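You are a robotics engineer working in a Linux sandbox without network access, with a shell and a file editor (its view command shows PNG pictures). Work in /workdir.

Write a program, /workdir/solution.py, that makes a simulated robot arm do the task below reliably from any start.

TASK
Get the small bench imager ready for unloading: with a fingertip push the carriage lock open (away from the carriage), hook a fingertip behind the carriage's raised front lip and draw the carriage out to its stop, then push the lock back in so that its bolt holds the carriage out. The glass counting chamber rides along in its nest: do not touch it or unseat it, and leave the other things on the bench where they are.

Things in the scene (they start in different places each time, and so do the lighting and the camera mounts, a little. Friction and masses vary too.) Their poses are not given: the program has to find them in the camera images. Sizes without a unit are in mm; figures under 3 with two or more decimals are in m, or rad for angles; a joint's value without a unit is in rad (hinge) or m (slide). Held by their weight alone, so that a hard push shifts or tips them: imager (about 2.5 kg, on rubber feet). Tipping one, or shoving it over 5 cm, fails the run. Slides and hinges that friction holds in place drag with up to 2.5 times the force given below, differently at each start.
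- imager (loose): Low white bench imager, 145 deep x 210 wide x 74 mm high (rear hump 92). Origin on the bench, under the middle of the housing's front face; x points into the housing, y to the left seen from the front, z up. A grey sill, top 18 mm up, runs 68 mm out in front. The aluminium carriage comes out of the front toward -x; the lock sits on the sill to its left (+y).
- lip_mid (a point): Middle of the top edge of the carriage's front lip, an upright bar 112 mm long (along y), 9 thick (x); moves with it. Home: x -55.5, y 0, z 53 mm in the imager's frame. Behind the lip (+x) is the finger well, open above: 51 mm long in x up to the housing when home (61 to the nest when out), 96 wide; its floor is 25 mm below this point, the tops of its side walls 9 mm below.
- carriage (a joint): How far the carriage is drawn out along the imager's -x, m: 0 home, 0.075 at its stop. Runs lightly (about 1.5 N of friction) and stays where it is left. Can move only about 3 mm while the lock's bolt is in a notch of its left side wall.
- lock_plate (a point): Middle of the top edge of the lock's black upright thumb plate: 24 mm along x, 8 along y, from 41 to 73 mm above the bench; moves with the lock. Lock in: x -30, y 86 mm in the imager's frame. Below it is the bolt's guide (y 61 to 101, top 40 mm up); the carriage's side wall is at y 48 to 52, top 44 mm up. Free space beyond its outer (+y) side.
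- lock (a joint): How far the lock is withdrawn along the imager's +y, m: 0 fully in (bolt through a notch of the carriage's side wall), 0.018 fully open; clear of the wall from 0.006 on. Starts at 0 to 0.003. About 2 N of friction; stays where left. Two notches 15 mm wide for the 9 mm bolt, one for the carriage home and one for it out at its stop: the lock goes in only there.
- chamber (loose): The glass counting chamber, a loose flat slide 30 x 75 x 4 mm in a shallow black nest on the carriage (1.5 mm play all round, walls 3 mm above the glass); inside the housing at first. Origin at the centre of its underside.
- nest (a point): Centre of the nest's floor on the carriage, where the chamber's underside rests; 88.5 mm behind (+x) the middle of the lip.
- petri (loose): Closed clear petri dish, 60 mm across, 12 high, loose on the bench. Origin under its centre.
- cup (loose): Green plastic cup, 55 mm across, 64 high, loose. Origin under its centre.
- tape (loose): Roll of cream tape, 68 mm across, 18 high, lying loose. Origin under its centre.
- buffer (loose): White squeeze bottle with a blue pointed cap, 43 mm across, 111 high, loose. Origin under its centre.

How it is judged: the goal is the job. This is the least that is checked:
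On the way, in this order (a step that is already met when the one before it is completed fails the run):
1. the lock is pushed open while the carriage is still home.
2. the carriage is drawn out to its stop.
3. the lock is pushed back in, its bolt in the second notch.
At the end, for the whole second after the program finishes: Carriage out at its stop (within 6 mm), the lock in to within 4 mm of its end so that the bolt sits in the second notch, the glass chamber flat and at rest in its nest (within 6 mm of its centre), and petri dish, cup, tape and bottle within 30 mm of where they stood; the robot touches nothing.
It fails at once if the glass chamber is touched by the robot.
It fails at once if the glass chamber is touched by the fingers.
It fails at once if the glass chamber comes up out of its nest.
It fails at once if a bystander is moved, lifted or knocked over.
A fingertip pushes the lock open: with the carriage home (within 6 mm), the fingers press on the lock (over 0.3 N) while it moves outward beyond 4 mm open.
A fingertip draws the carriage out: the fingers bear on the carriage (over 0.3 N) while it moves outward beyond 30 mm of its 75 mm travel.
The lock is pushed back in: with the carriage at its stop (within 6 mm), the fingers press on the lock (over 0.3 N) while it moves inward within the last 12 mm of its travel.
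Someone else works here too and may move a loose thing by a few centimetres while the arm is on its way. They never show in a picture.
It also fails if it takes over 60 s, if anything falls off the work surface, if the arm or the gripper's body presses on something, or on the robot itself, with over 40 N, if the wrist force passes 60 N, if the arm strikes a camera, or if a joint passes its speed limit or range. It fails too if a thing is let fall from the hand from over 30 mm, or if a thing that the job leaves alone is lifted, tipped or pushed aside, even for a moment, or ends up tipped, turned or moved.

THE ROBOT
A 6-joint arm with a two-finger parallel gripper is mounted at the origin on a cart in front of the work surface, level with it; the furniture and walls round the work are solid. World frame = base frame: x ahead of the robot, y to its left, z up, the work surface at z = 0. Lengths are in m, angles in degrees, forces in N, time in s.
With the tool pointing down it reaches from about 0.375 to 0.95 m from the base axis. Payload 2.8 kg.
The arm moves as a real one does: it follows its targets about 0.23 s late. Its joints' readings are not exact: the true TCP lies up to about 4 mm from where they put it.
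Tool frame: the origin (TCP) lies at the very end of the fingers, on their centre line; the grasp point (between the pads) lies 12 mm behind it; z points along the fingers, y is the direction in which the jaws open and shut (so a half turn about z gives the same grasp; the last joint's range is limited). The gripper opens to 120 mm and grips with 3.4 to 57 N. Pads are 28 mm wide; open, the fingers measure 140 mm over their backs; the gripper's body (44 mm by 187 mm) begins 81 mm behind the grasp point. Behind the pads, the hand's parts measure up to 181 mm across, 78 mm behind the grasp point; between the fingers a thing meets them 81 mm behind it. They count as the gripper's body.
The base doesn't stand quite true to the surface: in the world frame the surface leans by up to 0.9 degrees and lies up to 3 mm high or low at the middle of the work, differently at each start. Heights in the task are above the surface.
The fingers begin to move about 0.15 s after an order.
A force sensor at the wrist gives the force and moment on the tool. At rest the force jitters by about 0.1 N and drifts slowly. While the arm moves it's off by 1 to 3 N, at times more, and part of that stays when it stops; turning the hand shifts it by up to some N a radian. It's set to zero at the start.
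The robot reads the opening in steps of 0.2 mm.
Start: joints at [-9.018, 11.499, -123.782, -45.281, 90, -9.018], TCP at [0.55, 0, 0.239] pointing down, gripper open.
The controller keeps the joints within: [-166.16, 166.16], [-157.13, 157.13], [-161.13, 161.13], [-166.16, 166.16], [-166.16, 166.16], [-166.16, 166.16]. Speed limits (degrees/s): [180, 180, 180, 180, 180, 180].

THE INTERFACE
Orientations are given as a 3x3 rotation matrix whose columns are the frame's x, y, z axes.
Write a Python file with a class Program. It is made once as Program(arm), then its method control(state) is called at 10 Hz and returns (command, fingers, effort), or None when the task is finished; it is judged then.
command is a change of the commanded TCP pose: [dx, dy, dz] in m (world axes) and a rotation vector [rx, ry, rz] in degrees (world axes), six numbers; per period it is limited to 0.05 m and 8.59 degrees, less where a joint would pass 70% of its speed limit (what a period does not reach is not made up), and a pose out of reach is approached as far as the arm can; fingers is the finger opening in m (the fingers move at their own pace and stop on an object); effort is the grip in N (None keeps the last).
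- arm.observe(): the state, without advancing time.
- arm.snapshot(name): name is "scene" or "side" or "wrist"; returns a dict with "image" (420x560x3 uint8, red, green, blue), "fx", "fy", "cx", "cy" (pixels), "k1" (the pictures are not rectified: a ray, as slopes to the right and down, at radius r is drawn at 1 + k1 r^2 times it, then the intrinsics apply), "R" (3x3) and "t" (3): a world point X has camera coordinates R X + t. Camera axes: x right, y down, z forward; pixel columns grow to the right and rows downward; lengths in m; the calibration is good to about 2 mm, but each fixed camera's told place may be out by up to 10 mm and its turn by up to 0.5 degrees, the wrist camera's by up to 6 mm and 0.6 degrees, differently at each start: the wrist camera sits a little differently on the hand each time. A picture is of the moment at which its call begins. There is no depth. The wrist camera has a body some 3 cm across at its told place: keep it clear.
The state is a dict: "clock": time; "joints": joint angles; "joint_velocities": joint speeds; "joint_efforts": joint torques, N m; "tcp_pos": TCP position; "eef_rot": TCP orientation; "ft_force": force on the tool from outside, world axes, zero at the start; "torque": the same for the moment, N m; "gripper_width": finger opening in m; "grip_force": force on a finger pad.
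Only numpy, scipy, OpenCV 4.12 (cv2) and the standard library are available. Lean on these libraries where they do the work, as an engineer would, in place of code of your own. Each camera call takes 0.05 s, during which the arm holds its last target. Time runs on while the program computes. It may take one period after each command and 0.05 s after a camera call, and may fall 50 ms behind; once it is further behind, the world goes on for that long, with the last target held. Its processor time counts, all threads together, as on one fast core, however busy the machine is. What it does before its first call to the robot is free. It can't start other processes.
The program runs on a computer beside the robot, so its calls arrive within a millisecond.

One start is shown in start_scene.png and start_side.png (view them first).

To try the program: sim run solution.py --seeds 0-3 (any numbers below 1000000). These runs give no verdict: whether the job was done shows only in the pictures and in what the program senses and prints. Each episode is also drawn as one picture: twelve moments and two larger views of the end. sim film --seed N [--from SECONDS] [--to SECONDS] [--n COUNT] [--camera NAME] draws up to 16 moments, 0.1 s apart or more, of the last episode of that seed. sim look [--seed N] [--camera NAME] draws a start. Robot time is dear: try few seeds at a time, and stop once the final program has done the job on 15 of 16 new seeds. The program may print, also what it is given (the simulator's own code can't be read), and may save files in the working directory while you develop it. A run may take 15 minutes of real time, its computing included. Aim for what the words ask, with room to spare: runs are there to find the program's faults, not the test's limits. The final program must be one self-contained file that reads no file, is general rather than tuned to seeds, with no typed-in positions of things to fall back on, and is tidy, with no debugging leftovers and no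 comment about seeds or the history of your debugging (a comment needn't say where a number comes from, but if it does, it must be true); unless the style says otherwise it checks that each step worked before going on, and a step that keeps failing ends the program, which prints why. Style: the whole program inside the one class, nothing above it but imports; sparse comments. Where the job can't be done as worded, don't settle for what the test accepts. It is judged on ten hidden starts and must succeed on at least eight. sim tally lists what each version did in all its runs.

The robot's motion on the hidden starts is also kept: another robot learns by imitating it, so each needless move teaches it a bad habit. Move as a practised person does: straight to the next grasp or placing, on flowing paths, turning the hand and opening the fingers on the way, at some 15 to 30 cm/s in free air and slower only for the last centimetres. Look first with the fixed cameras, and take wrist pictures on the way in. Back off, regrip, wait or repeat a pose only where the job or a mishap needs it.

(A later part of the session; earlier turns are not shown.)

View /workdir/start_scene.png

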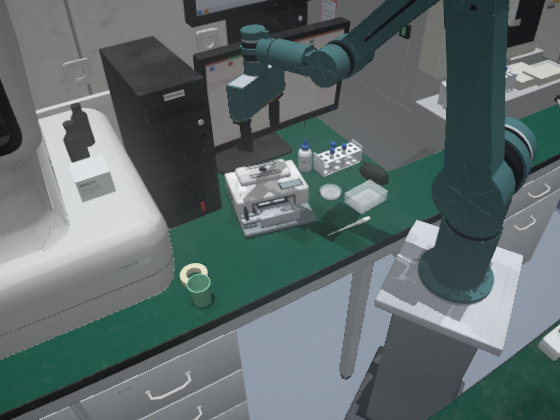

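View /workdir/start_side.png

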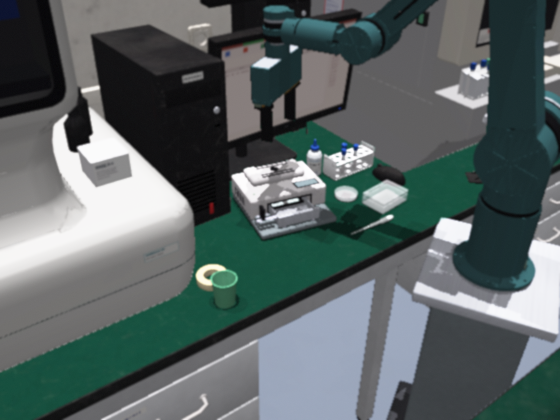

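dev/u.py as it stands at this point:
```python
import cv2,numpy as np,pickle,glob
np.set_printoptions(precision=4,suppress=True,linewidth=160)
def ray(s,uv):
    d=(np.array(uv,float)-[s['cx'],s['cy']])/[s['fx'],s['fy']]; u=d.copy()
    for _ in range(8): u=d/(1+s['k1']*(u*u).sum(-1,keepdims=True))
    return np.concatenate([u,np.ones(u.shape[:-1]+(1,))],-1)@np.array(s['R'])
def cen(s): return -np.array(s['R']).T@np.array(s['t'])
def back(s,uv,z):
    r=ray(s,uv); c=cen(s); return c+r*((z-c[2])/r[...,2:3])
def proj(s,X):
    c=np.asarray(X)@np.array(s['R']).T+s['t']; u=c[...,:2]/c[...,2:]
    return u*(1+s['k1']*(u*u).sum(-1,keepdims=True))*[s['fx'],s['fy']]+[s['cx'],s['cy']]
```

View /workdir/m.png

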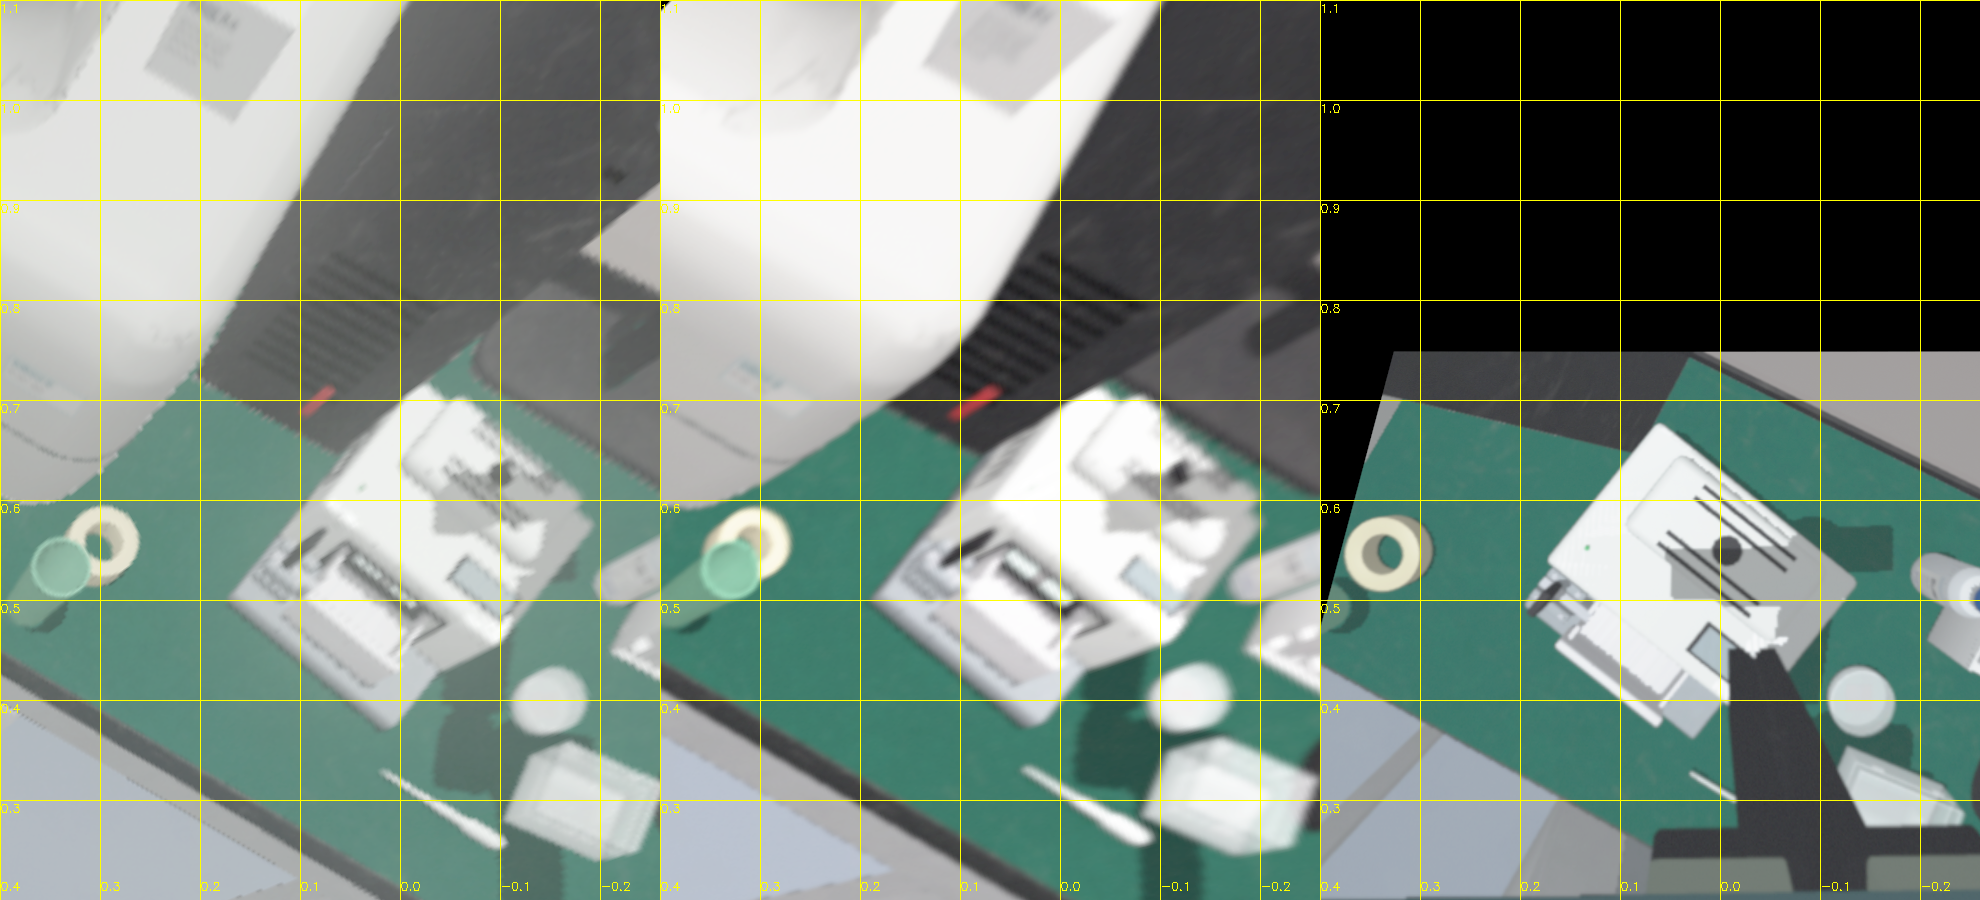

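```bash
cd /workdir; cat > dev/probe1.py <<'E'
import numpy as np, pickle, time
from scipy.spatial.transform import Rotation as Ro
class Program:
    def __init__(s, arm):
        s.arm=arm; s.log=[]; s.shots=[]; s.g=s.run()
    def control(s, st):
        s.st=st; s.log.append((st,getattr(s,'p',None)))
        return next(s.g,None)
    def run(s):
        s.p=s.st['tcp_pos'].copy(); s.R=Ro.from_matrix(s.st['eef_rot'])
        yaw=-38.7; F=Ro.from_euler('z',yaw,degrees=True); o=np.array([.490,.064,0])
        for q,dy,tilt,n in [((-.03,.06,.17),0,0,8),((-.03,.06,.10),0,0,5),((-.03,-.07,.11),0,0,7),((-.11,0,.11),0,0,6),((-.06,.12,.11),0,-15,7),((.01,0,.13),0,0,8)]:
            P=o+F.apply(q); R=Ro.from_euler('z',yaw+dy,degrees=True)*Ro.from_euler('y',tilt,degrees=True)*Ro.from_euler('x',180,degrees=True)
            dp=(P-s.p)/n; dr=(R*s.R.inv()).as_rotvec(degrees=True)/n
            for i in range(n):
                s.p=s.p+dp
                yield [*dp,*dr],0.,20
                if i==n//2: s.shots.append((s.arm.observe(),s.arm.snapshot('wrist'),'mov'))
            s.R=R
            for i in range(6): yield [0]*6,0.,20
            s.shots.append((s.arm.observe(),s.arm.snapshot('wrist'),'still'))
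            s.shots.append((s.arm.observe(),s.arm.snapshot('side'),'side'))
        pickle.dump((s.log,s.shots),open('/workdir/data/p1.pkl','wb'))
E
sim run dev/probe1.py --seeds 0; python3 -c "
import sys;sys.path.insert(0,'dev')
from u import *
log,sh=pickle.load(open('data/p1.pkl','rb'))
for st,p in log: print('%.3f'%st['clock'],st['tcp_pos'],None if p is None else (p-st['tcp_pos'])*1000,st['ft_force'],st['joints'].round(0),st['gripper_width'])
for st,s,k in sh:
  if k!='side': print(k,st['eef_rot'].T@(cen(s)-st['tcp_pos']))
im=[cv2.resize(s['image'][...,::-1],None,fx=1.5,fy=1.5,interpolation=cv2.INTER_CUBIC) for st,s,k in sh if k=='still']
cv2.imwrite('m.png',np.vstack([np.hstack(im[i:i+2]) for i in (0,2,4)]))
"
```

View /workdir/m.png

```text
seed 0: ran (9.9 s)
  peaks (forces smoothed over 0.04 s; joint_speed as a share of its limit): {'wrist_N': 1.71, 'joint_speed': 0.36}
seed 0 drawn, picture: /workdir/pics/film_2_0.png
1 run
0.000 [0.5483 0.0003 0.2348] None [0. 0. 0.] [  -9.   12. -124.  -45.   90.   -9.] 0.12012
0.100 [0.5483 0.0003 0.2349] [-5.5818 16.1565 -8.1745] [ 0.0032 -0.1182  0.2077] [  -9.   12. -124.  -45.   90.   -9.] 0.12012
0.200 [0.5496 0.003  0.2357] [-12.3405  29.6599 -17.1512] [-0.0468 -0.1541 -0.056 ] [  -9.   12. -124.  -45.   90.   -7.] 0.11396
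0.300 [0.5484 0.0134 0.2342] [-16.7153  35.3993 -23.6789] [ 0.1228 -0.0835  1.2803] [  -8.   12. -125.  -47.   90.   -3.] 0.0891
0.400 [0.543  0.0276 0.2263] [-16.8493  37.321  -23.9377] [-0.5508 -0.0341  0.5598] [  -6.   12. -126.  -48.   90.    3.] 0.06094
0.500 [0.5382 0.0432 0.2187] [-17.5202  37.9329 -24.443 ] [ 0.1855 -0.0695  0.5   ] [  -5.   13. -127.  -50.   90.    9.] 0.03234
0.650 [0.5303 0.0661 0.207 ] [-15.1015  31.136  -20.7707] [-0.2835  1.281  -0.2215] [  -2.   14. -128.  -52.   90.   18.] 0.0024200000000000003
0.750 [0.5267 0.0786 0.2013] [-17.0525  34.8394 -23.157 ] [-0.5295 -0.7736  1.0586] [  -1.   14. -129.  -54.   90.   23.] 0.00044
0.850 [0.522  0.0929 0.1941] [-17.8839  36.6938 -24.0627] [ 0.5421 -1.0553  0.279 ] [   1.   15. -130.  -55.   90.   29.] 0.00044
0.950 [0.5168 0.1083 0.1863] [-12.7396  21.273  -16.2601] [ 0.0424 -0.4777 -0.3482] [   3.   16. -131.  -57.   90.   35.] 0.00044
1.050 [0.5122 0.1196 0.1799] [-8.1103  9.9906 -9.8948] [ 0.0418  0.329  -0.3326] [   4.   17. -131.  -58.   90.   40.] 0.00044
1.150 [0.5106 0.1249 0.1776] [-6.5326  4.7069 -7.57  ] [ 0.6212  0.1206 -0.2097] [   4.   17. -131.  -59.   90.   42.] 0.00044
1.250 [0.5095 0.127  0.1764] [-5.3727  2.5677 -6.4314] [ 0.3977 -0.1246  0.0988] [   5.   17. -131.  -59.   90.   43.] 0.00044
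1.350 [0.5078 0.128  0.1751] [-3.7156  1.5347 -5.1394] [ 0.4014 -0.2521 -0.1465] [   5.   17. -132.  -59.   90.   43.] 0.00044
1.450 [0.507  0.1286 0.1746] [-2.9174  0.961  -4.5753] [ 0.4407 -0.2427  0.1057] [   5.   17. -132.  -60.   90.   44.] 0.00044
1.650 [0.5063 0.1291 0.174 ] [ -2.2314   0.4414 -18.032 ] [0.4619 0.0978 0.2683] [   5.   17. -132.  -60.   90.   44.] 0.00044
1.750 [0.5073 0.1294 0.171 ] [ -3.2289   0.1658 -28.9699] [0.9356 0.1977 0.7605] [   5.   18. -132.  -61.   90.   44.] 0.00044
1.850 [0.5065 0.1294 0.1604] [ -2.396    0.2195 -32.4245] [ 0.8242 -0.0284 -0.044 ] [   5.   20. -132.  -62.   90.   44.] 0.00044
2.000 [0.5057 0.1292 0.1418] [ -1.5617   0.389  -27.812 ] [ 0.2741 -0.543  -0.37  ] [   5.   23. -133.  -66.   90.   44.] 0.00044
2.100 [0.5065 0.1293 0.1321] [ -2.4217   0.2628 -32.0529] [ 0.4903 -0.2701  0.9234] [   5.   24. -133.  -68.   90.   44.] 0.00044
2.200 [0.5065 0.1294 0.1199] [ -2.3968   0.2308 -19.8564] [-0.0586 -0.229   0.1971] [   5.   27. -133.  -70.   90.   44.] 0.00044
2.300 [0.5052 0.1293 0.1095] [-1.1447  0.3317 -9.4819] [ 0.1561  0.4427 -0.4908] [   5.   28. -133.  -72.   90.   44.] 0.00044
2.400 [0.5058 0.1293 0.106 ] [-1.6795  0.298  -5.9825] [ 0.4514  0.0933 -0.2812] [   5.   29. -133.  -73.   90.   44.] 0.00044
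2.500 [0.5062 0.1293 0.105 ] [-2.0608  0.2731 -4.9687] [ 0.3333 -0.1908  0.2001] [   5.   29. -134.  -73.   90.   44.] 0.00044
2.600 [0.5062 0.1293 0.1046] [-2.1113  0.2684 -4.5509] [ 0.4328 -0.1454  0.2022] [   5.   29. -134.  -73.   90.   44.] 0.00044
2.700 [0.5061 0.1293 0.1043] [-2.0377  0.265  -4.284 ] [ 0.5618  0.0559 -0.0118] [   5.   29. -134.  -73.   90.   44.] 0.00044
2.900 [0.506  0.1292 0.104 ] [-13.4604 -14.0791  -2.5527] [ 1.0318 -0.1869  0.0849] [   5.   29. -134.  -73.   90.   44.] 0.00044
3.000 [0.5013 0.1277 0.1022] [-20.426  -27.0619   0.6321] [0.8761 0.5901 0.4624] [   5.   29. -134.  -74.   90.   43.] 0.00044
3.100 [0.4918 0.1174 0.1013] [-22.5297 -31.2655   2.9741] [ 0.9937  1.2126 -0.0514] [   4.   29. -136.  -75.   90.   42.] 0.00044
3.200 [0.4829 0.1043 0.1036] [-25.2171 -32.6443   2.1279] [ 0.4303 -0.2755  0.0314] [   2.   28. -138.  -76.   90.   41.] 0.00044
3.350 [0.4673 0.0845 0.1056] [-21.2315 -27.3856   1.4945] [ 0.1071 -0.8916  0.1894] [   0.   26. -141.  -77.   90.   39.] 0.00044
3.450 [0.4589 0.0732 0.1072] [-24.4197 -30.5705   1.3486] [0.6047 0.164  0.5602] [  -1.   26. -143.  -78.   90.   37.] 0.00044
3.550 [0.4488 0.0603 0.1086] [-25.94   -32.2141   1.4035] [ 0.9987 -0.4881 -0.5146] [  -3.   25. -145.  -79.   90.   35.] 0.00044
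3.650 [0.4379 0.0465 0.1101] [-15.1225 -18.394   -0.0591] [-0.1304 -0.5304 -0.1765] [  -5.   24. -146.  -81.   90.   34.] 0.00044
3.750 [0.4298 0.0365 0.1112] [-6.9692 -8.3617 -1.2305] [-0.017  -0.5459 -0.3789] [  -6.   23. -148.  -81.   90.   32.] 0.00044
3.850 [0.4269 0.0314 0.1126] [-4.0725 -3.3195 -2.5843] [ 0.4897 -0.3453  0.1868] [  -7.   23. -148.  -82.   90.   32.] 0.00044
3.950 [0.4256 0.0293 0.1132] [-2.8254 -1.1285 -3.2105] [ 0.4439  0.0691 -0.1011] [  -7.   23. -149.  -82.   90.   31.] 0.00044
4.050 [0.4251 0.0283 0.1135] [-2.2333 -0.1894 -3.477 ] [ 0.5023 -0.0146 -0.1173] [  -8.   23. -149.  -82.   90.   31.] 0.00044
4.150 [0.4248 0.0281 0.1136] [-1.9827  0.0442 -3.5982] [0.3232 0.3218 0.0665] [  -8.   23. -149.  -82.   90.   31.] 0.00044
4.350 [0.4246 0.0279 0.1137] [-4.8994 17.6735 -3.6936] [ 0.6406 -0.1342  0.0321] [  -8.   23. -149.  -82.   90.   31.] 0.00044
4.450 [0.4241 0.0308 0.1137] [-7.4913 32.2496 -3.7409] [ 1.0994 -0.7357 -0.3437] [  -7.   23. -149.  -82.   90.   32.] 0.00044
4.550 [0.422  0.0427 0.1137] [-8.4809 37.7085 -3.6785] [ 1.1427  0.0788 -0.3954] [  -6.   22. -149.  -82.   90.   33.] 0.00044
4.650 [0.4194 0.0582 0.1137] [-9.0116 39.654  -3.6862] [ 1.0075 -0.3195 -0.2059] [  -4.   22. -149.  -82.   90.   35.] 0.00044
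4.800 [0.4153 0.0819 0.1138] [-8.0253 33.4048 -3.8138] [ 0.2723 -0.2013 -0.2956] [  -0.   22. -149.  -82.   90.   38.] 0.00044
4.900 [0.4124 0.0955 0.1138] [-8.2649 37.3012 -3.821 ] [ 0.9082 -0.772   0.2684] [   2.   22. -149.  -82.   90.   40.] 0.00044
5.000 [0.4086 0.1107 0.1138] [-4.4686 22.0996 -3.8245] [ 0.8983 -0.086   0.1825] [   4.   22. -149.  -82.   90.   42.] 0.00044
5.100 [0.4055 0.1222 0.1139] [-1.3889 10.6096 -3.8647] [-0.6543  0.3978 -0.8153] [   5.   22. -149.  -82.   90.   44.] 0.00044
5.200 [0.4057 0.128  0.1143] [-1.5567  4.7699 -4.3286] [ 0.4024 -0.2322 -0.3151] [   6.   22. -149.  -82.   90.   45.] 0.00044
5.300 [0.4059 0.1306 0.1145] [-1.764   2.2143 -4.4879] [ 0.7871 -0.0246 -0.1716] [   6.   22. -149.  -82.   90.   45.] 0.00044
5.400 [0.406  0.1317 0.1145] [-1.8857  1.1037 -4.5277] [ 0.3493  0.0973 -0.2371] [   7.   22. -149.  -82.   90.   45.] 0.00044
5.500 [0.4061 0.1322 0.1145] [-1.9831  0.5741 -4.5481] [ 0.2827 -0.3054 -0.1727] [   7.   22. -149.  -82.   90.   45.] 0.00044
5.700 [0.4063 0.1327 0.1146] [14.1499  9.0351 -4.5802] [-0.02   -0.386  -0.0532] [   7.   22. -149.  -82.   90.   45.] 0.00044
5.800 [0.4101 0.1348 0.114 ] [26.5965 15.7802 -4.0155] [ 0.2296 -0.6915  0.2826] [   7.   23. -148.  -82.   89.   46.] 0.00044
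5.900 [0.4213 0.1407 0.1136] [31.7532 18.8501 -3.5622] [ 0.1968 -1.3325  0.9008] [   8.   24. -147.  -82.   88.   47.] 0.00044
6.000 [0.4357 0.1484 0.1133] [33.6569 20.0004 -3.2941] [1.1311 0.1637 0.6811] [  10.   26. -145.  -83.   87.   48.] 0.00044
6.150 [0.4573 0.1607 0.1128] [28.3066 16.6081 -2.7978] [0.5239 0.1573 0.4612] [  12.   28. -142.  -84.   84.   50.] 0.00044
6.250 [0.4695 0.1675 0.1125] [32.3869 18.7144 -2.5179] [-0.4697 -0.5764  0.3325] [  13.   30. -140.  -85.   83.   51.] 0.00044
6.350 [0.4839 0.1753 0.1125] [34.2641 19.8356 -2.481 ] [-0.0356 -0.471   0.7618] [  14.   31. -138.  -85.   81.   53.] 0.00044
6.450 [0.4992 0.1838 0.1123] [18.9682 11.3293 -2.272 ] [ 0.6289  0.3577 -0.0708] [  16.   33. -135.  -85.   80.   54.] 0.00044
6.550 [0.5103 0.1905 0.112 ] [ 7.9402  4.712  -2.0307] [ 0.3022 -0.173  -0.141 ] [  17.   34. -134.  -86.   78.   54.] 0.00044
6.650 [0.5153 0.1931 0.1124] [ 2.8991  2.0222 -2.3513] [ 0.7973 -0.0501 -0.1416] [  17.   34. -133.  -86.   78.   55.] 0.00044
6.750 [0.5177 0.1941 0.1129] [ 0.5164  1.094  -2.928 ] [ 0.5922 -0.0098  0.3533] [  17.   35. -133.  -86.   77.   55.] 0.00044
6.850 [0.5189 0.1944 0.1134] [-0.6601  0.7592 -3.3575] [ 0.6858 -0.1867  0.2967] [  17.   35. -133.  -86.   77.   55.] 0.00044
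6.950 [0.5194 0.1946 0.1136] [-1.2101  0.6073 -3.5647] [ 0.2283 -0.0126  0.3343] [  17.   35. -132.  -86.   77.   55.] 0.00044
7.150 [0.5198 0.1947 0.1137] [ -4.1053 -16.729   -1.1724] [ 0.1866 -0.0914 -0.0384] [  17.   35. -132.  -86.   77.   55.] 0.00044
7.250 [0.5203 0.1931 0.1136] [ -7.2409 -32.3142   1.4226] [-0.1032  1.9313 -1.6801] [  17.   35. -132.  -86.   78.   54.] 0.00044
7.350 [0.5201 0.1811 0.1161] [ -9.5502 -37.4598   1.4216] [1.122  0.7216 0.7788] [  15.   34. -133.  -85.   79.   53.] 0.00044
7.450 [0.518  0.1654 0.1184] [-10.0285 -38.8935   1.6473] [0.307  0.9441 0.3117] [  13.   32. -134.  -84.   80.   51.] 0.00044
7.550 [0.516  0.1487 0.1209] [-10.5795 -39.4348   1.5672] [1.0126 0.2852 0.0495] [  10.   31. -135.  -83.   82.   49.] 0.00044
7.700 [0.5131 0.1242 0.1249] [-10.2073 -32.1178   0.0559] [ 0.5994 -0.3401  0.0313] [   7.   29. -136.  -80.   84.   45.] 0.00044
7.800 [0.5107 0.111  0.1265] [-10.3144 -36.0542   0.9845] [0.7613 0.6155 0.1189] [   5.   27. -136.  -78.   85.   43.] 0.00044
7.900 [0.5085 0.0958 0.1286] [-10.6484 -38.0131   1.3587] [0.4752 0.8904 0.5492] [   3.   26. -136.  -76.   87.   41.] 0.00044
8.000 [0.5063 0.0793 0.1311] [ -8.4489 -21.5104  -1.0942] [ 0.0206 -0.6009  0.084 ] [   0.   25. -136.  -73.   88.   39.] 0.00044
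8.100 [0.5043 0.0671 0.1332] [-6.5456 -9.3661 -3.1661] [ 0.7488 -0.4627  0.7086] [  -2.   24. -136.  -71.   89.   37.] 0.00044
8.200 [0.5025 0.0617 0.1336] [-4.6942 -3.99   -3.643 ] [ 0.2616 -0.2672  0.1693] [  -2.   23. -136.  -70.   89.   36.] 0.00044
8.300 [0.5016 0.0595 0.134 ] [-3.7952 -1.7389 -3.9774] [ 1.0174 -0.2016  0.2032] [  -3.   23. -136.  -70.   89.   36.] 0.00044
8.400 [0.5002 0.0586 0.1336] [-2.4266 -0.8306 -3.574 ] [ 0.4139 -0.2447  0.0819] [  -3.   23. -136.  -70.   90.   36.] 0.00044
8.500 [0.4999 0.0581 0.1337] [-2.12   -0.3459 -3.6607] [0.7508 0.1103 0.092 ] [  -3.   23. -136.  -69.   90.   36.] 0.00044
mov [ 0.0836 -0.0203 -0.162 ]
still [ 0.0836 -0.0203 -0.162 ]
mov [ 0.0836 -0.0203 -0.162 ]
still [ 0.0836 -0.0203 -0.162 ]
mov [ 0.0836 -0.0203 -0.162 ]
still [ 0.0836 -0.0203 -0.162 ]
mov [ 0.0836 -0.0203 -0.162 ]
still [ 0.0836 -0.0203 -0.162 ]
mov [ 0.0836 -0.0203 -0.162 ]
still [ 0.0836 -0.0203 -0.162 ]
mov [ 0.0836 -0.0203 -0.162 ]
still [ 0.0836 -0.0203 -0.162 ]
```

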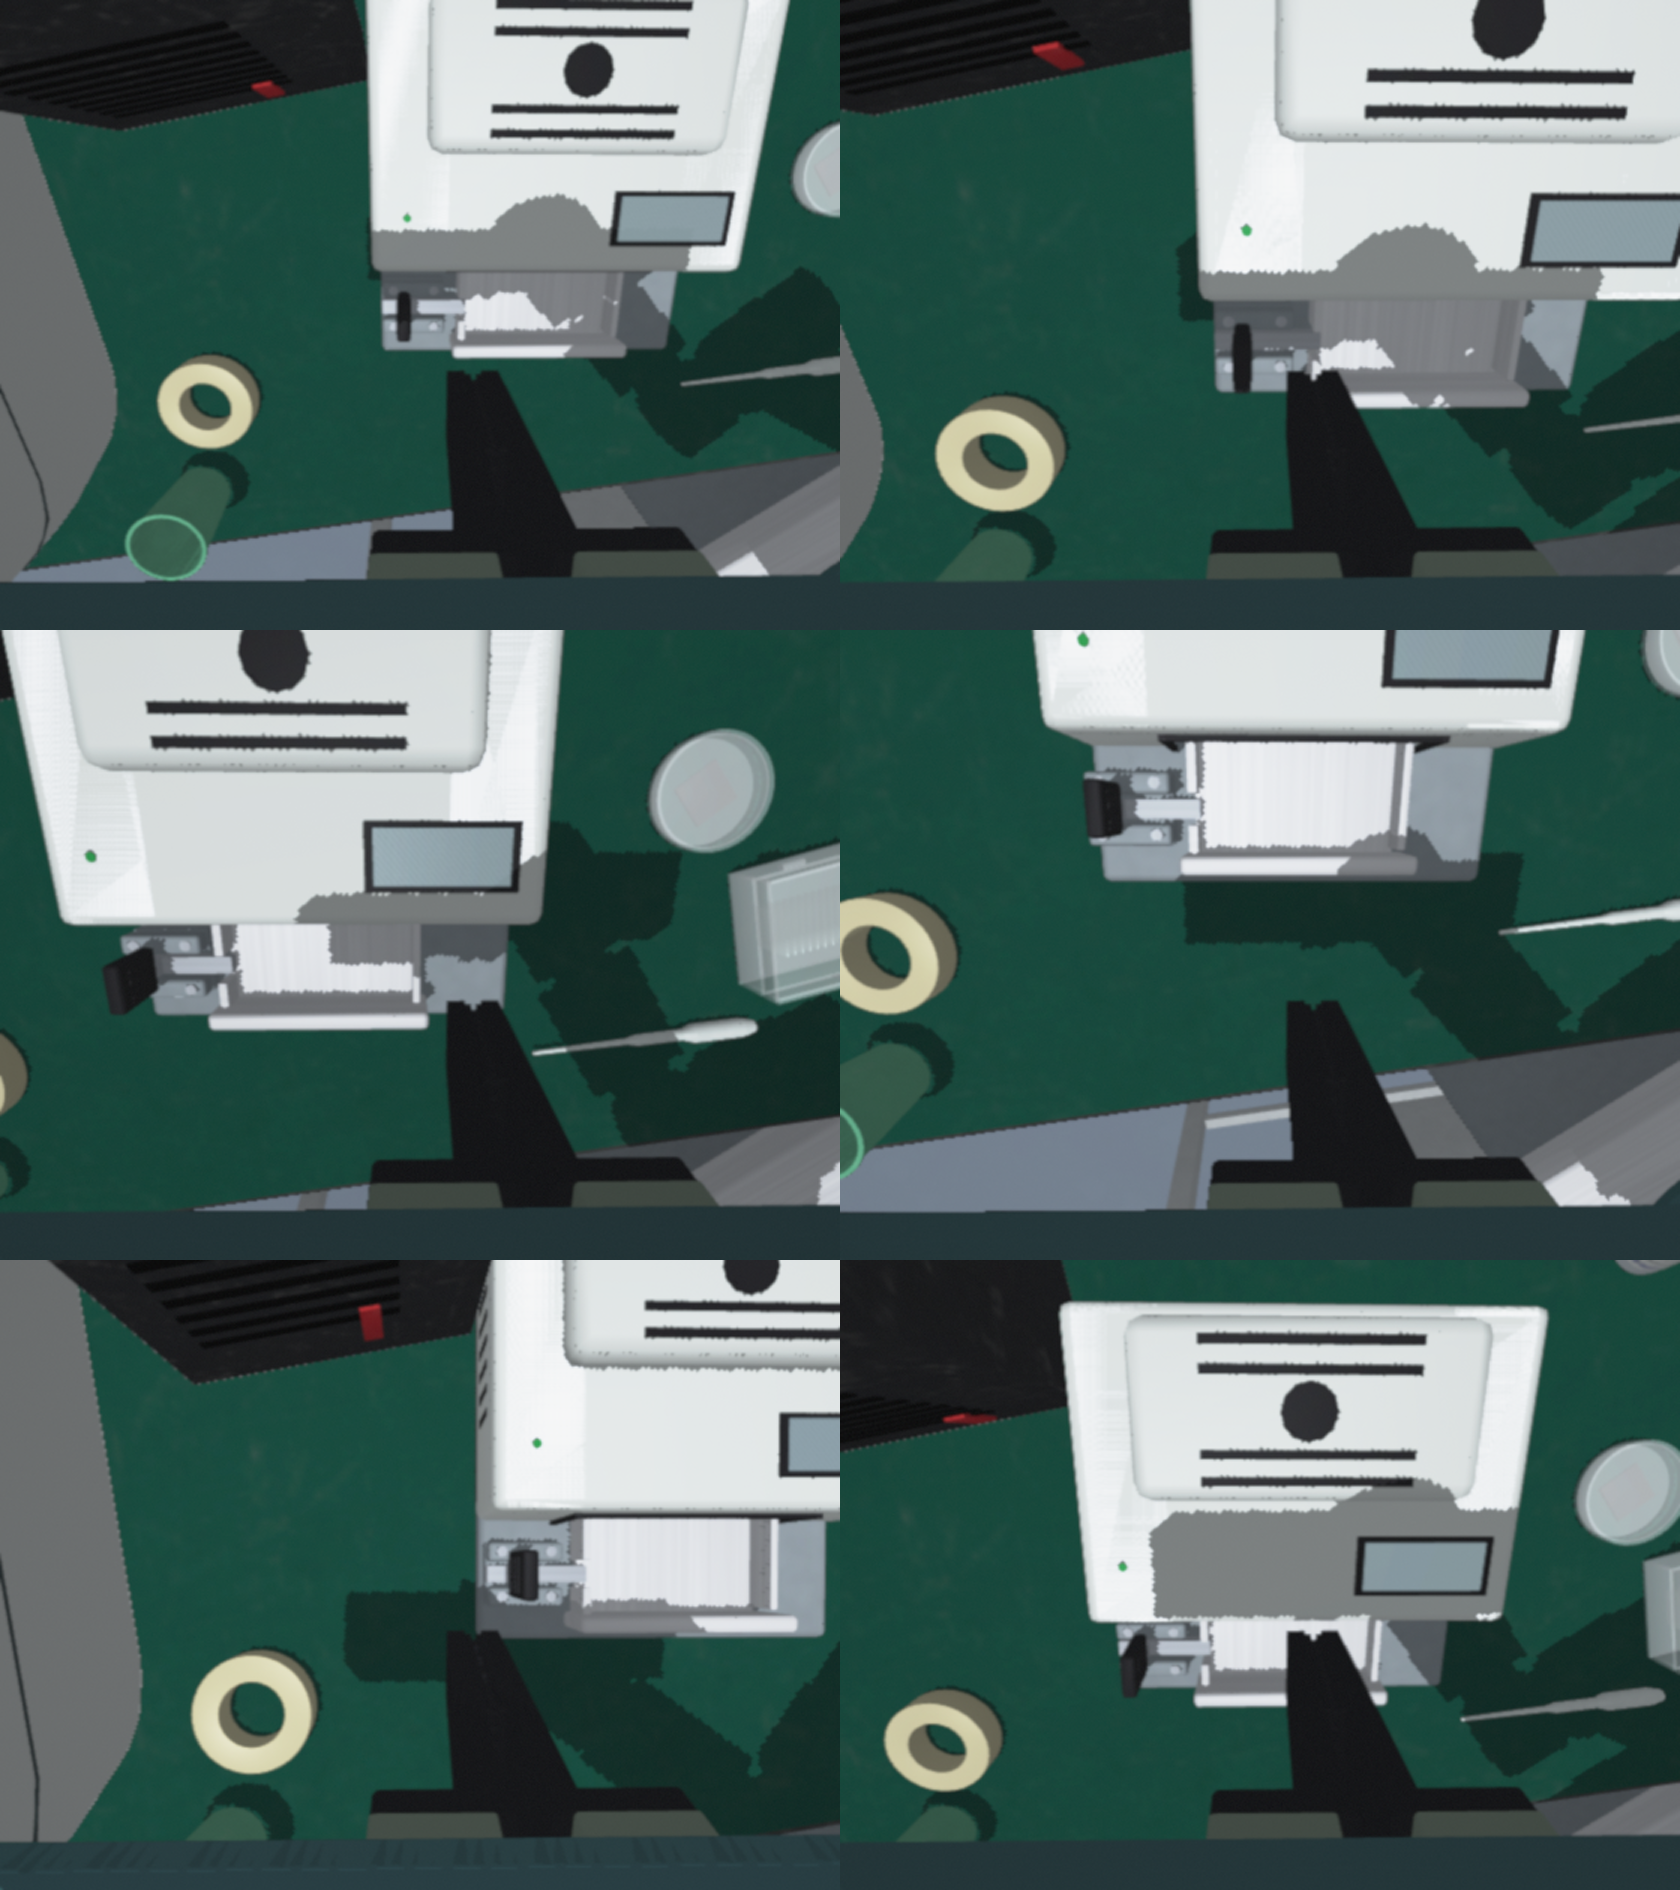

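```bash
cd /workdir; python3 -c "
import sys;sys.path.insert(0,'dev')
from u import *
from scipy.spatial.transform import Rotation as Ro
log,sh=pickle.load(open('data/p1.pkl','rb'))
S=[s for st,s,k in sh if k=='still']
F=Ro.from_euler('z',-38.7,degrees=True);o=np.array([.49,.064,0])
out=[]
for s,z in((S[5],.092),(S[5],.074)):
    X,Y=np.meshgrid(.16-np.arange(960)*.00025,.12-np.arange(960)*.00025,indexing='ij')
    P=F.apply(np.stack([X,Y,0*X+z],-1).reshape(-1,3))+o
    im=cv2.remap(s['image'][...,::-1],proj(s,P).reshape(960,960,2).astype('f4'),None,cv2.INTER_CUBIC)
    for k in range(0,960,80):
        cv2.line(im,(0,k),(960,k),(0,160,255),1); cv2.putText(im,'%d'%(160-k/4),(0,k+12),0,.4,(0,255,255))
        cv2.line(im,(k,0),(k,960),(0,160,255),1); cv2.putText(im,'%d'%(120-k/4),(k,950),0,.4,(0,255,255))
    out.append(im)
cv2.imwrite('m.png',np.hstack(out))
d=pickle.load(open(glob.glob('data/p0*')[0],'rb'))
g=lambda im:(255*(im[...,::-1]/255.)**.5).astype('u1')
a=cv2.resize(g(d['wrist']['image'][220:400]),None,fx=3.4,fy=3.4,interpolation=cv2.INTER_CUBIC)
b=np.hstack([cv2.resize(g(S[i]['image'][230:400,235:475]),None,fx=4,fy=4,interpolation=cv2.INTER_CUBIC) for i in (5,3)])
cv2.imwrite('m2.png',np.vstack([a,b[:,:a.shape[1]]]))
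"
```

View /workdir/m.png

View /workdir/m2.png

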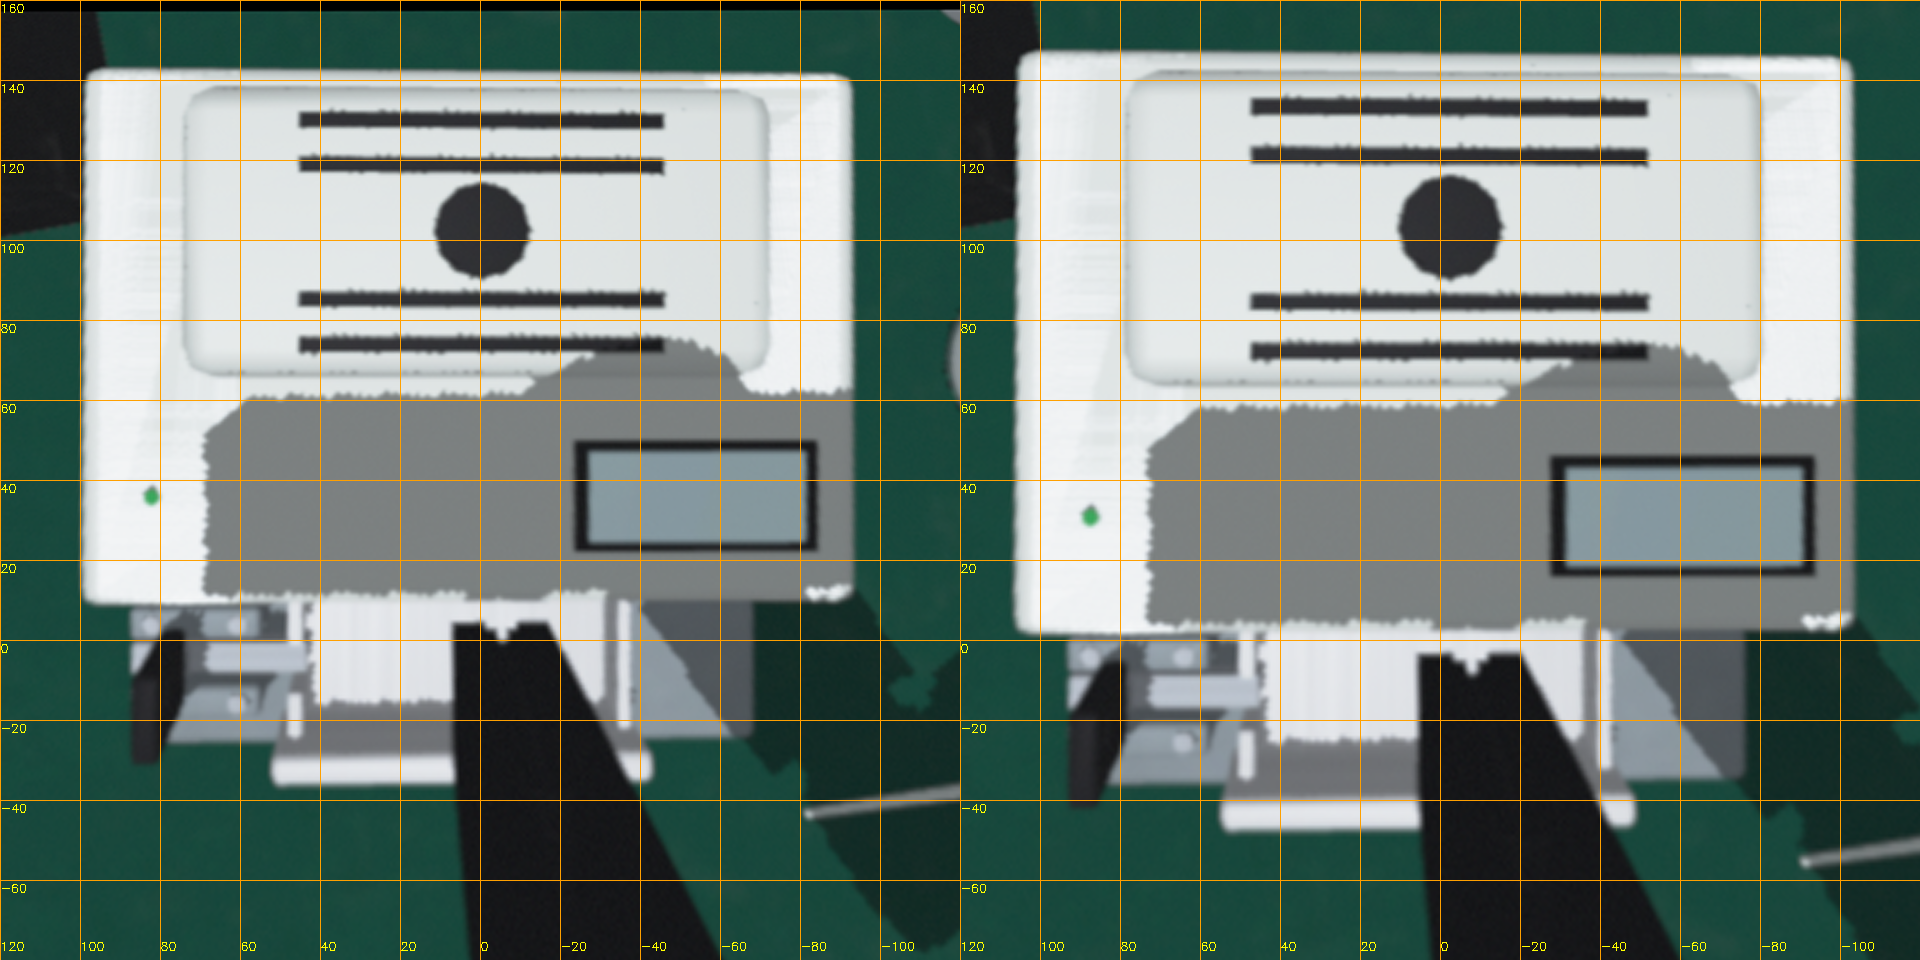

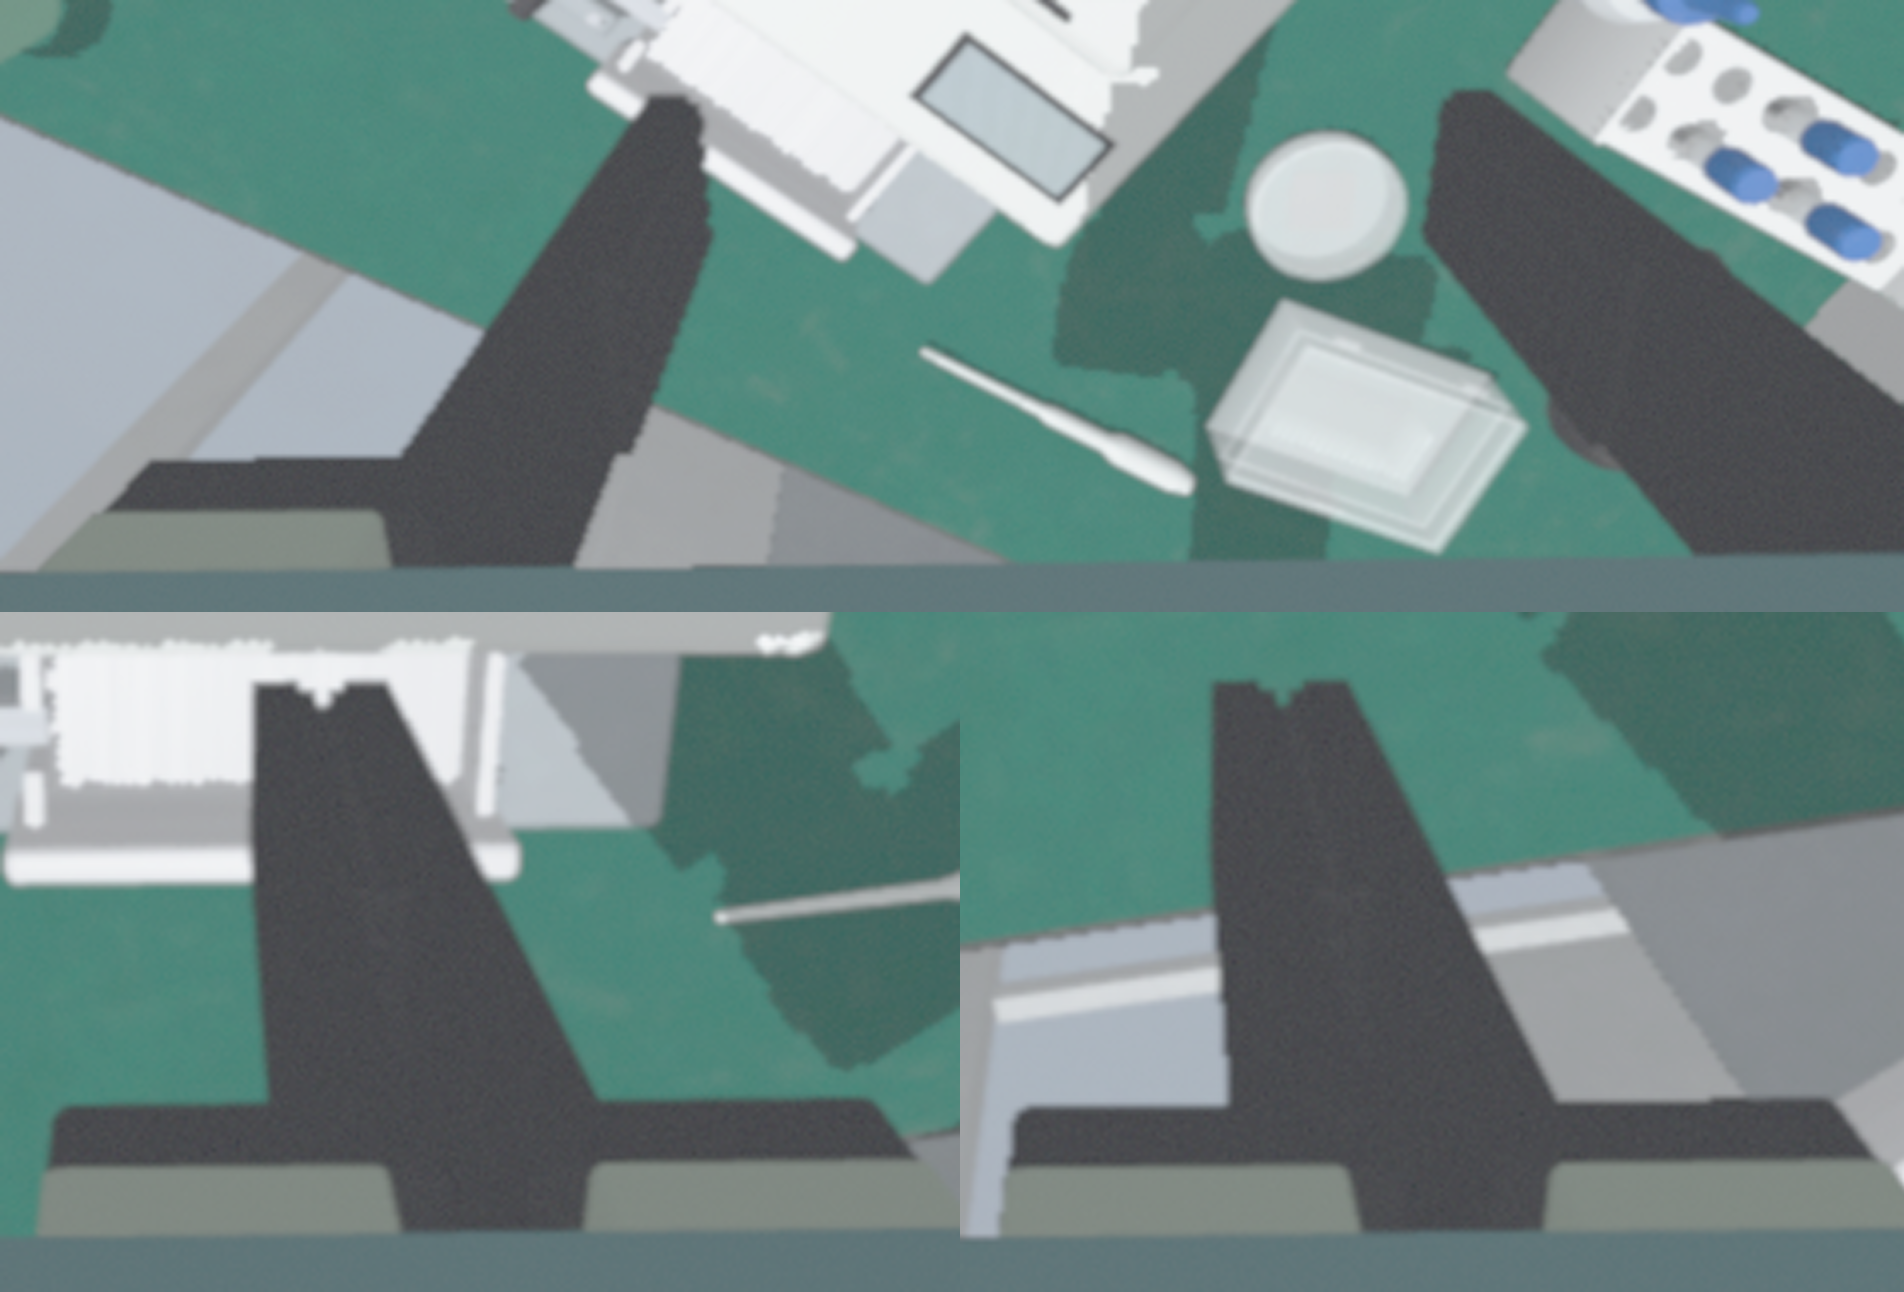

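```bash
cd /workdir; cat > dev/ba.py <<'E'
import sys;sys.path.insert(0,'dev')
from u import *
from scipy.spatial.transform import Rotation as Ro
from scipy.optimize import least_squares
log,sh=pickle.load(open('data/p1.pkl','rb'))
d=pickle.load(open(glob.glob('data/p0*')[0],'rb'))
S=[s for st,s,k in sh if k=='still']+[d['wrist']]+[s for st,s,k in sh if k=='mov']
P0=dict(sc=100,s1=16.8,s2=28,sw=1.9,sl=45.3,sy=0,dx=100,dy=0,dr=12,dz=93,x0=15,x1=44,y0=-95,y1=-29,pz=74.5,hz=72,hy=104.5,hx1=144.5,lipx=-60,sillx=-68,silly=95)
names=list(P0)
def model(p):
    E=[]
    def line(a,b,n,k): 
        a,b=np.array(a,float),np.array(b,float); t=(b-a)/np.linalg.norm(b-a)
        for f in (np.arange(k)+.5)/k: E.append([*(a+f*(b-a)),*t,*n])
    def rect(x0,x1,y0,y1,z,kx,ky):
        line((x0,y0,z),(x0,y1,z),(-1,0,0),ky);line((x1,y0,z),(x1,y1,z),(1,0,0),ky)
        line((x0,y0,z),(x1,y0,z),(0,-1,0),kx);line((x0,y1,z),(x1,y1,z),(0,1,0),kx)
    for o in (-p['s2'],-p['s1'],p['s1'],p['s2']): rect(p['sc']+o-p['sw'],p['sc']+o+p['sw'],p['sy']-p['sl'],p['sy']+p['sl'],92.3,1,12)
    for a in np.arange(20)*np.pi/10: c,s=np.cos(a),np.sin(a); E.append([p['dx']+p['dr']*c,p['dy']+p['dr']*s,p['dz'],-s,c,0,c,s,0])
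    rect(p['x0'],p['x1'],p['y0'],p['y1'],p['pz'],5,10)
    line((8,p['hy'],p['hz']),(137,p['hy'],p['hz']),(0,-1,0),16);line((8,-p['hy'],p['hz']),(137,-p['hy'],p['hz']),(0,1,0),16)
    line((p['hx1'],-97,p['hz']),(p['hx1'],97,p['hz']),(-1,0,0),20)
    line((145-p['hx1'],60,p['hz']),(145-p['hx1'],99,p['hz']),(1,0,0),6);line((145-p['hx1'],-60,p['hz']),(145-p['hx1'],-99,p['hz']),(1,0,0),6)
    line((p['lipx'],-50,52),(p['lipx'],50,52),(1,0,0),10)
    line((p['sillx'],-90,17),(p['sillx'],-65,17),(1,0,0),4);line((p['sillx'],90,17),(p['sillx'],65,17),(1,0,0),4)
    line((-60,-p['silly'],17),(-30,-p['silly'],17),(0,1,0),4)
    E=np.array(E);return E[:,:3]/1000,E[:,3:6],E[:,6:]
def W(q,X): return Ro.from_rotvec(q[3:]).apply(X)+q[:3]
def meas(s,q,M,reach):
    X,T,N=M;uv=proj(s,W(q,X));t=proj(s,W(q,X+T*1e-3))-uv;n=np.c_[-t[:,1],t[:,0]];n/=np.linalg.norm(n,axis=1)[:,None]
    n*=np.sign(((proj(s,W(q,X+N*1e-3))-uv)*n).sum(1))[:,None]
    k=np.arange(-reach-1,reach+1.01,.5);g=s['image'][...,1].astype('f4')
    pr=cv2.remap(g,(uv[:,None]+k[None,:,None]*n[:,None]).astype('f4'),None,cv2.INTER_CUBIC)
    gr=pr[:,2:]-pr[:,:-2];i=gr[:,1:-1].argmax(1)+1;r=np.arange(len(i));a,b,c=gr[r,i-1],gr[r,i],gr[r,i+1]
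    off=k[i+1]+.25*(a-c)/np.minimum(a-2*b+c,-1e-3)
    ok=(b>12)&(b>=a)&(b>=c)&(uv>6).all(1)&(uv<[553,345]).all(1)
    return uv+off[:,None]*n,n,ok
q0=np.array([.4925,.0635,0,0,0,np.radians(-39)])
x=np.r_[[P0[k] for k in names],np.tile(q0,len(S))];n=len(names)
for reach in (7,4,2.5,2):
    M=model(dict(zip(names,x)));Z=[meas(s,x[n+6*i:n+6*i+6],M,reach) for i,s in enumerate(S)]
    def f(x):
        X=model(dict(zip(names,x)))[0];Q=x[n:].reshape(-1,6)
        r=[(((proj(s,W(q,X))-u)*nn).sum(1))[ok] for s,q,(u,nn,ok) in zip(S,Q,Z)]
        return np.concatenate(r+[((Q-Q.mean(0))/[.003,.003,.003,.01,.01,.01]).ravel()*.3,[(x[names.index('sy')])*1,(x[names.index('hy')]-104.6)*10]])
    r=least_squares(f,x,loss='cauchy',f_scale=.4,x_scale='jac',max_nfev=25);x=r.x
    print(reach,np.median(abs(r.fun)))
print({k:round(float(v),2) for k,v in zip(names,x)})
Q=x[n:].reshape(-1,6);print(np.c_[Q[:,:3]*1000,np.degrees(Q[:,3:])].round(2))
E
python3 dev/ba.py
```

```text
7 0.7230737875636064
4 0.668402987524262
2.5 0.12115273697449103
2 0.11659350821149239
{'sc': 98.94, 's1': 16.19, 's2': 27.05, 'sw': 1.85, 'sl': 44.03, 'sy': -0.24, 'dx': 99.31, 'dy': -0.23, 'dr': 11.37, 'dz': 92.31, 'x0': 16.1, 'x1': 45.18, 'y0': -91.33, 'y1': -26.96, 'pz': 74.3, 'hz': 71.5, 'hy': 102.67, 'hx1': 143.19, 'lipx': -57.57, 'sillx': -64.91, 'silly': 100.46}
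[[493.09  66.67   7.97   1.2    0.2  -38.82]
 [492.67  65.73   6.75   1.17   0.24 -38.82]
 [491.85  63.86   8.66   1.18   0.17 -38.85]
 [490.53  65.94   7.     1.35   0.71 -38.9 ]
 [491.51  67.6    5.17   1.58   0.78 -38.67]
 [492.86  64.86   8.05   1.21   0.37 -38.85]
 [493.74  64.67  10.85   1.13   0.54 -38.86]
 [493.54  65.53   9.89   1.21   0.49 -38.85]
 [493.02  66.49   7.74   1.16   0.18 -38.84]
 [492.2   65.09   7.03   1.11   0.3  -38.82]
 [491.45  64.44   8.17   1.09   0.28 -38.84]
 [490.97  66.47   6.91   1.34   0.63 -38.94]
 [492.5   66.81   6.58   1.03   0.16 -38.76]]
```

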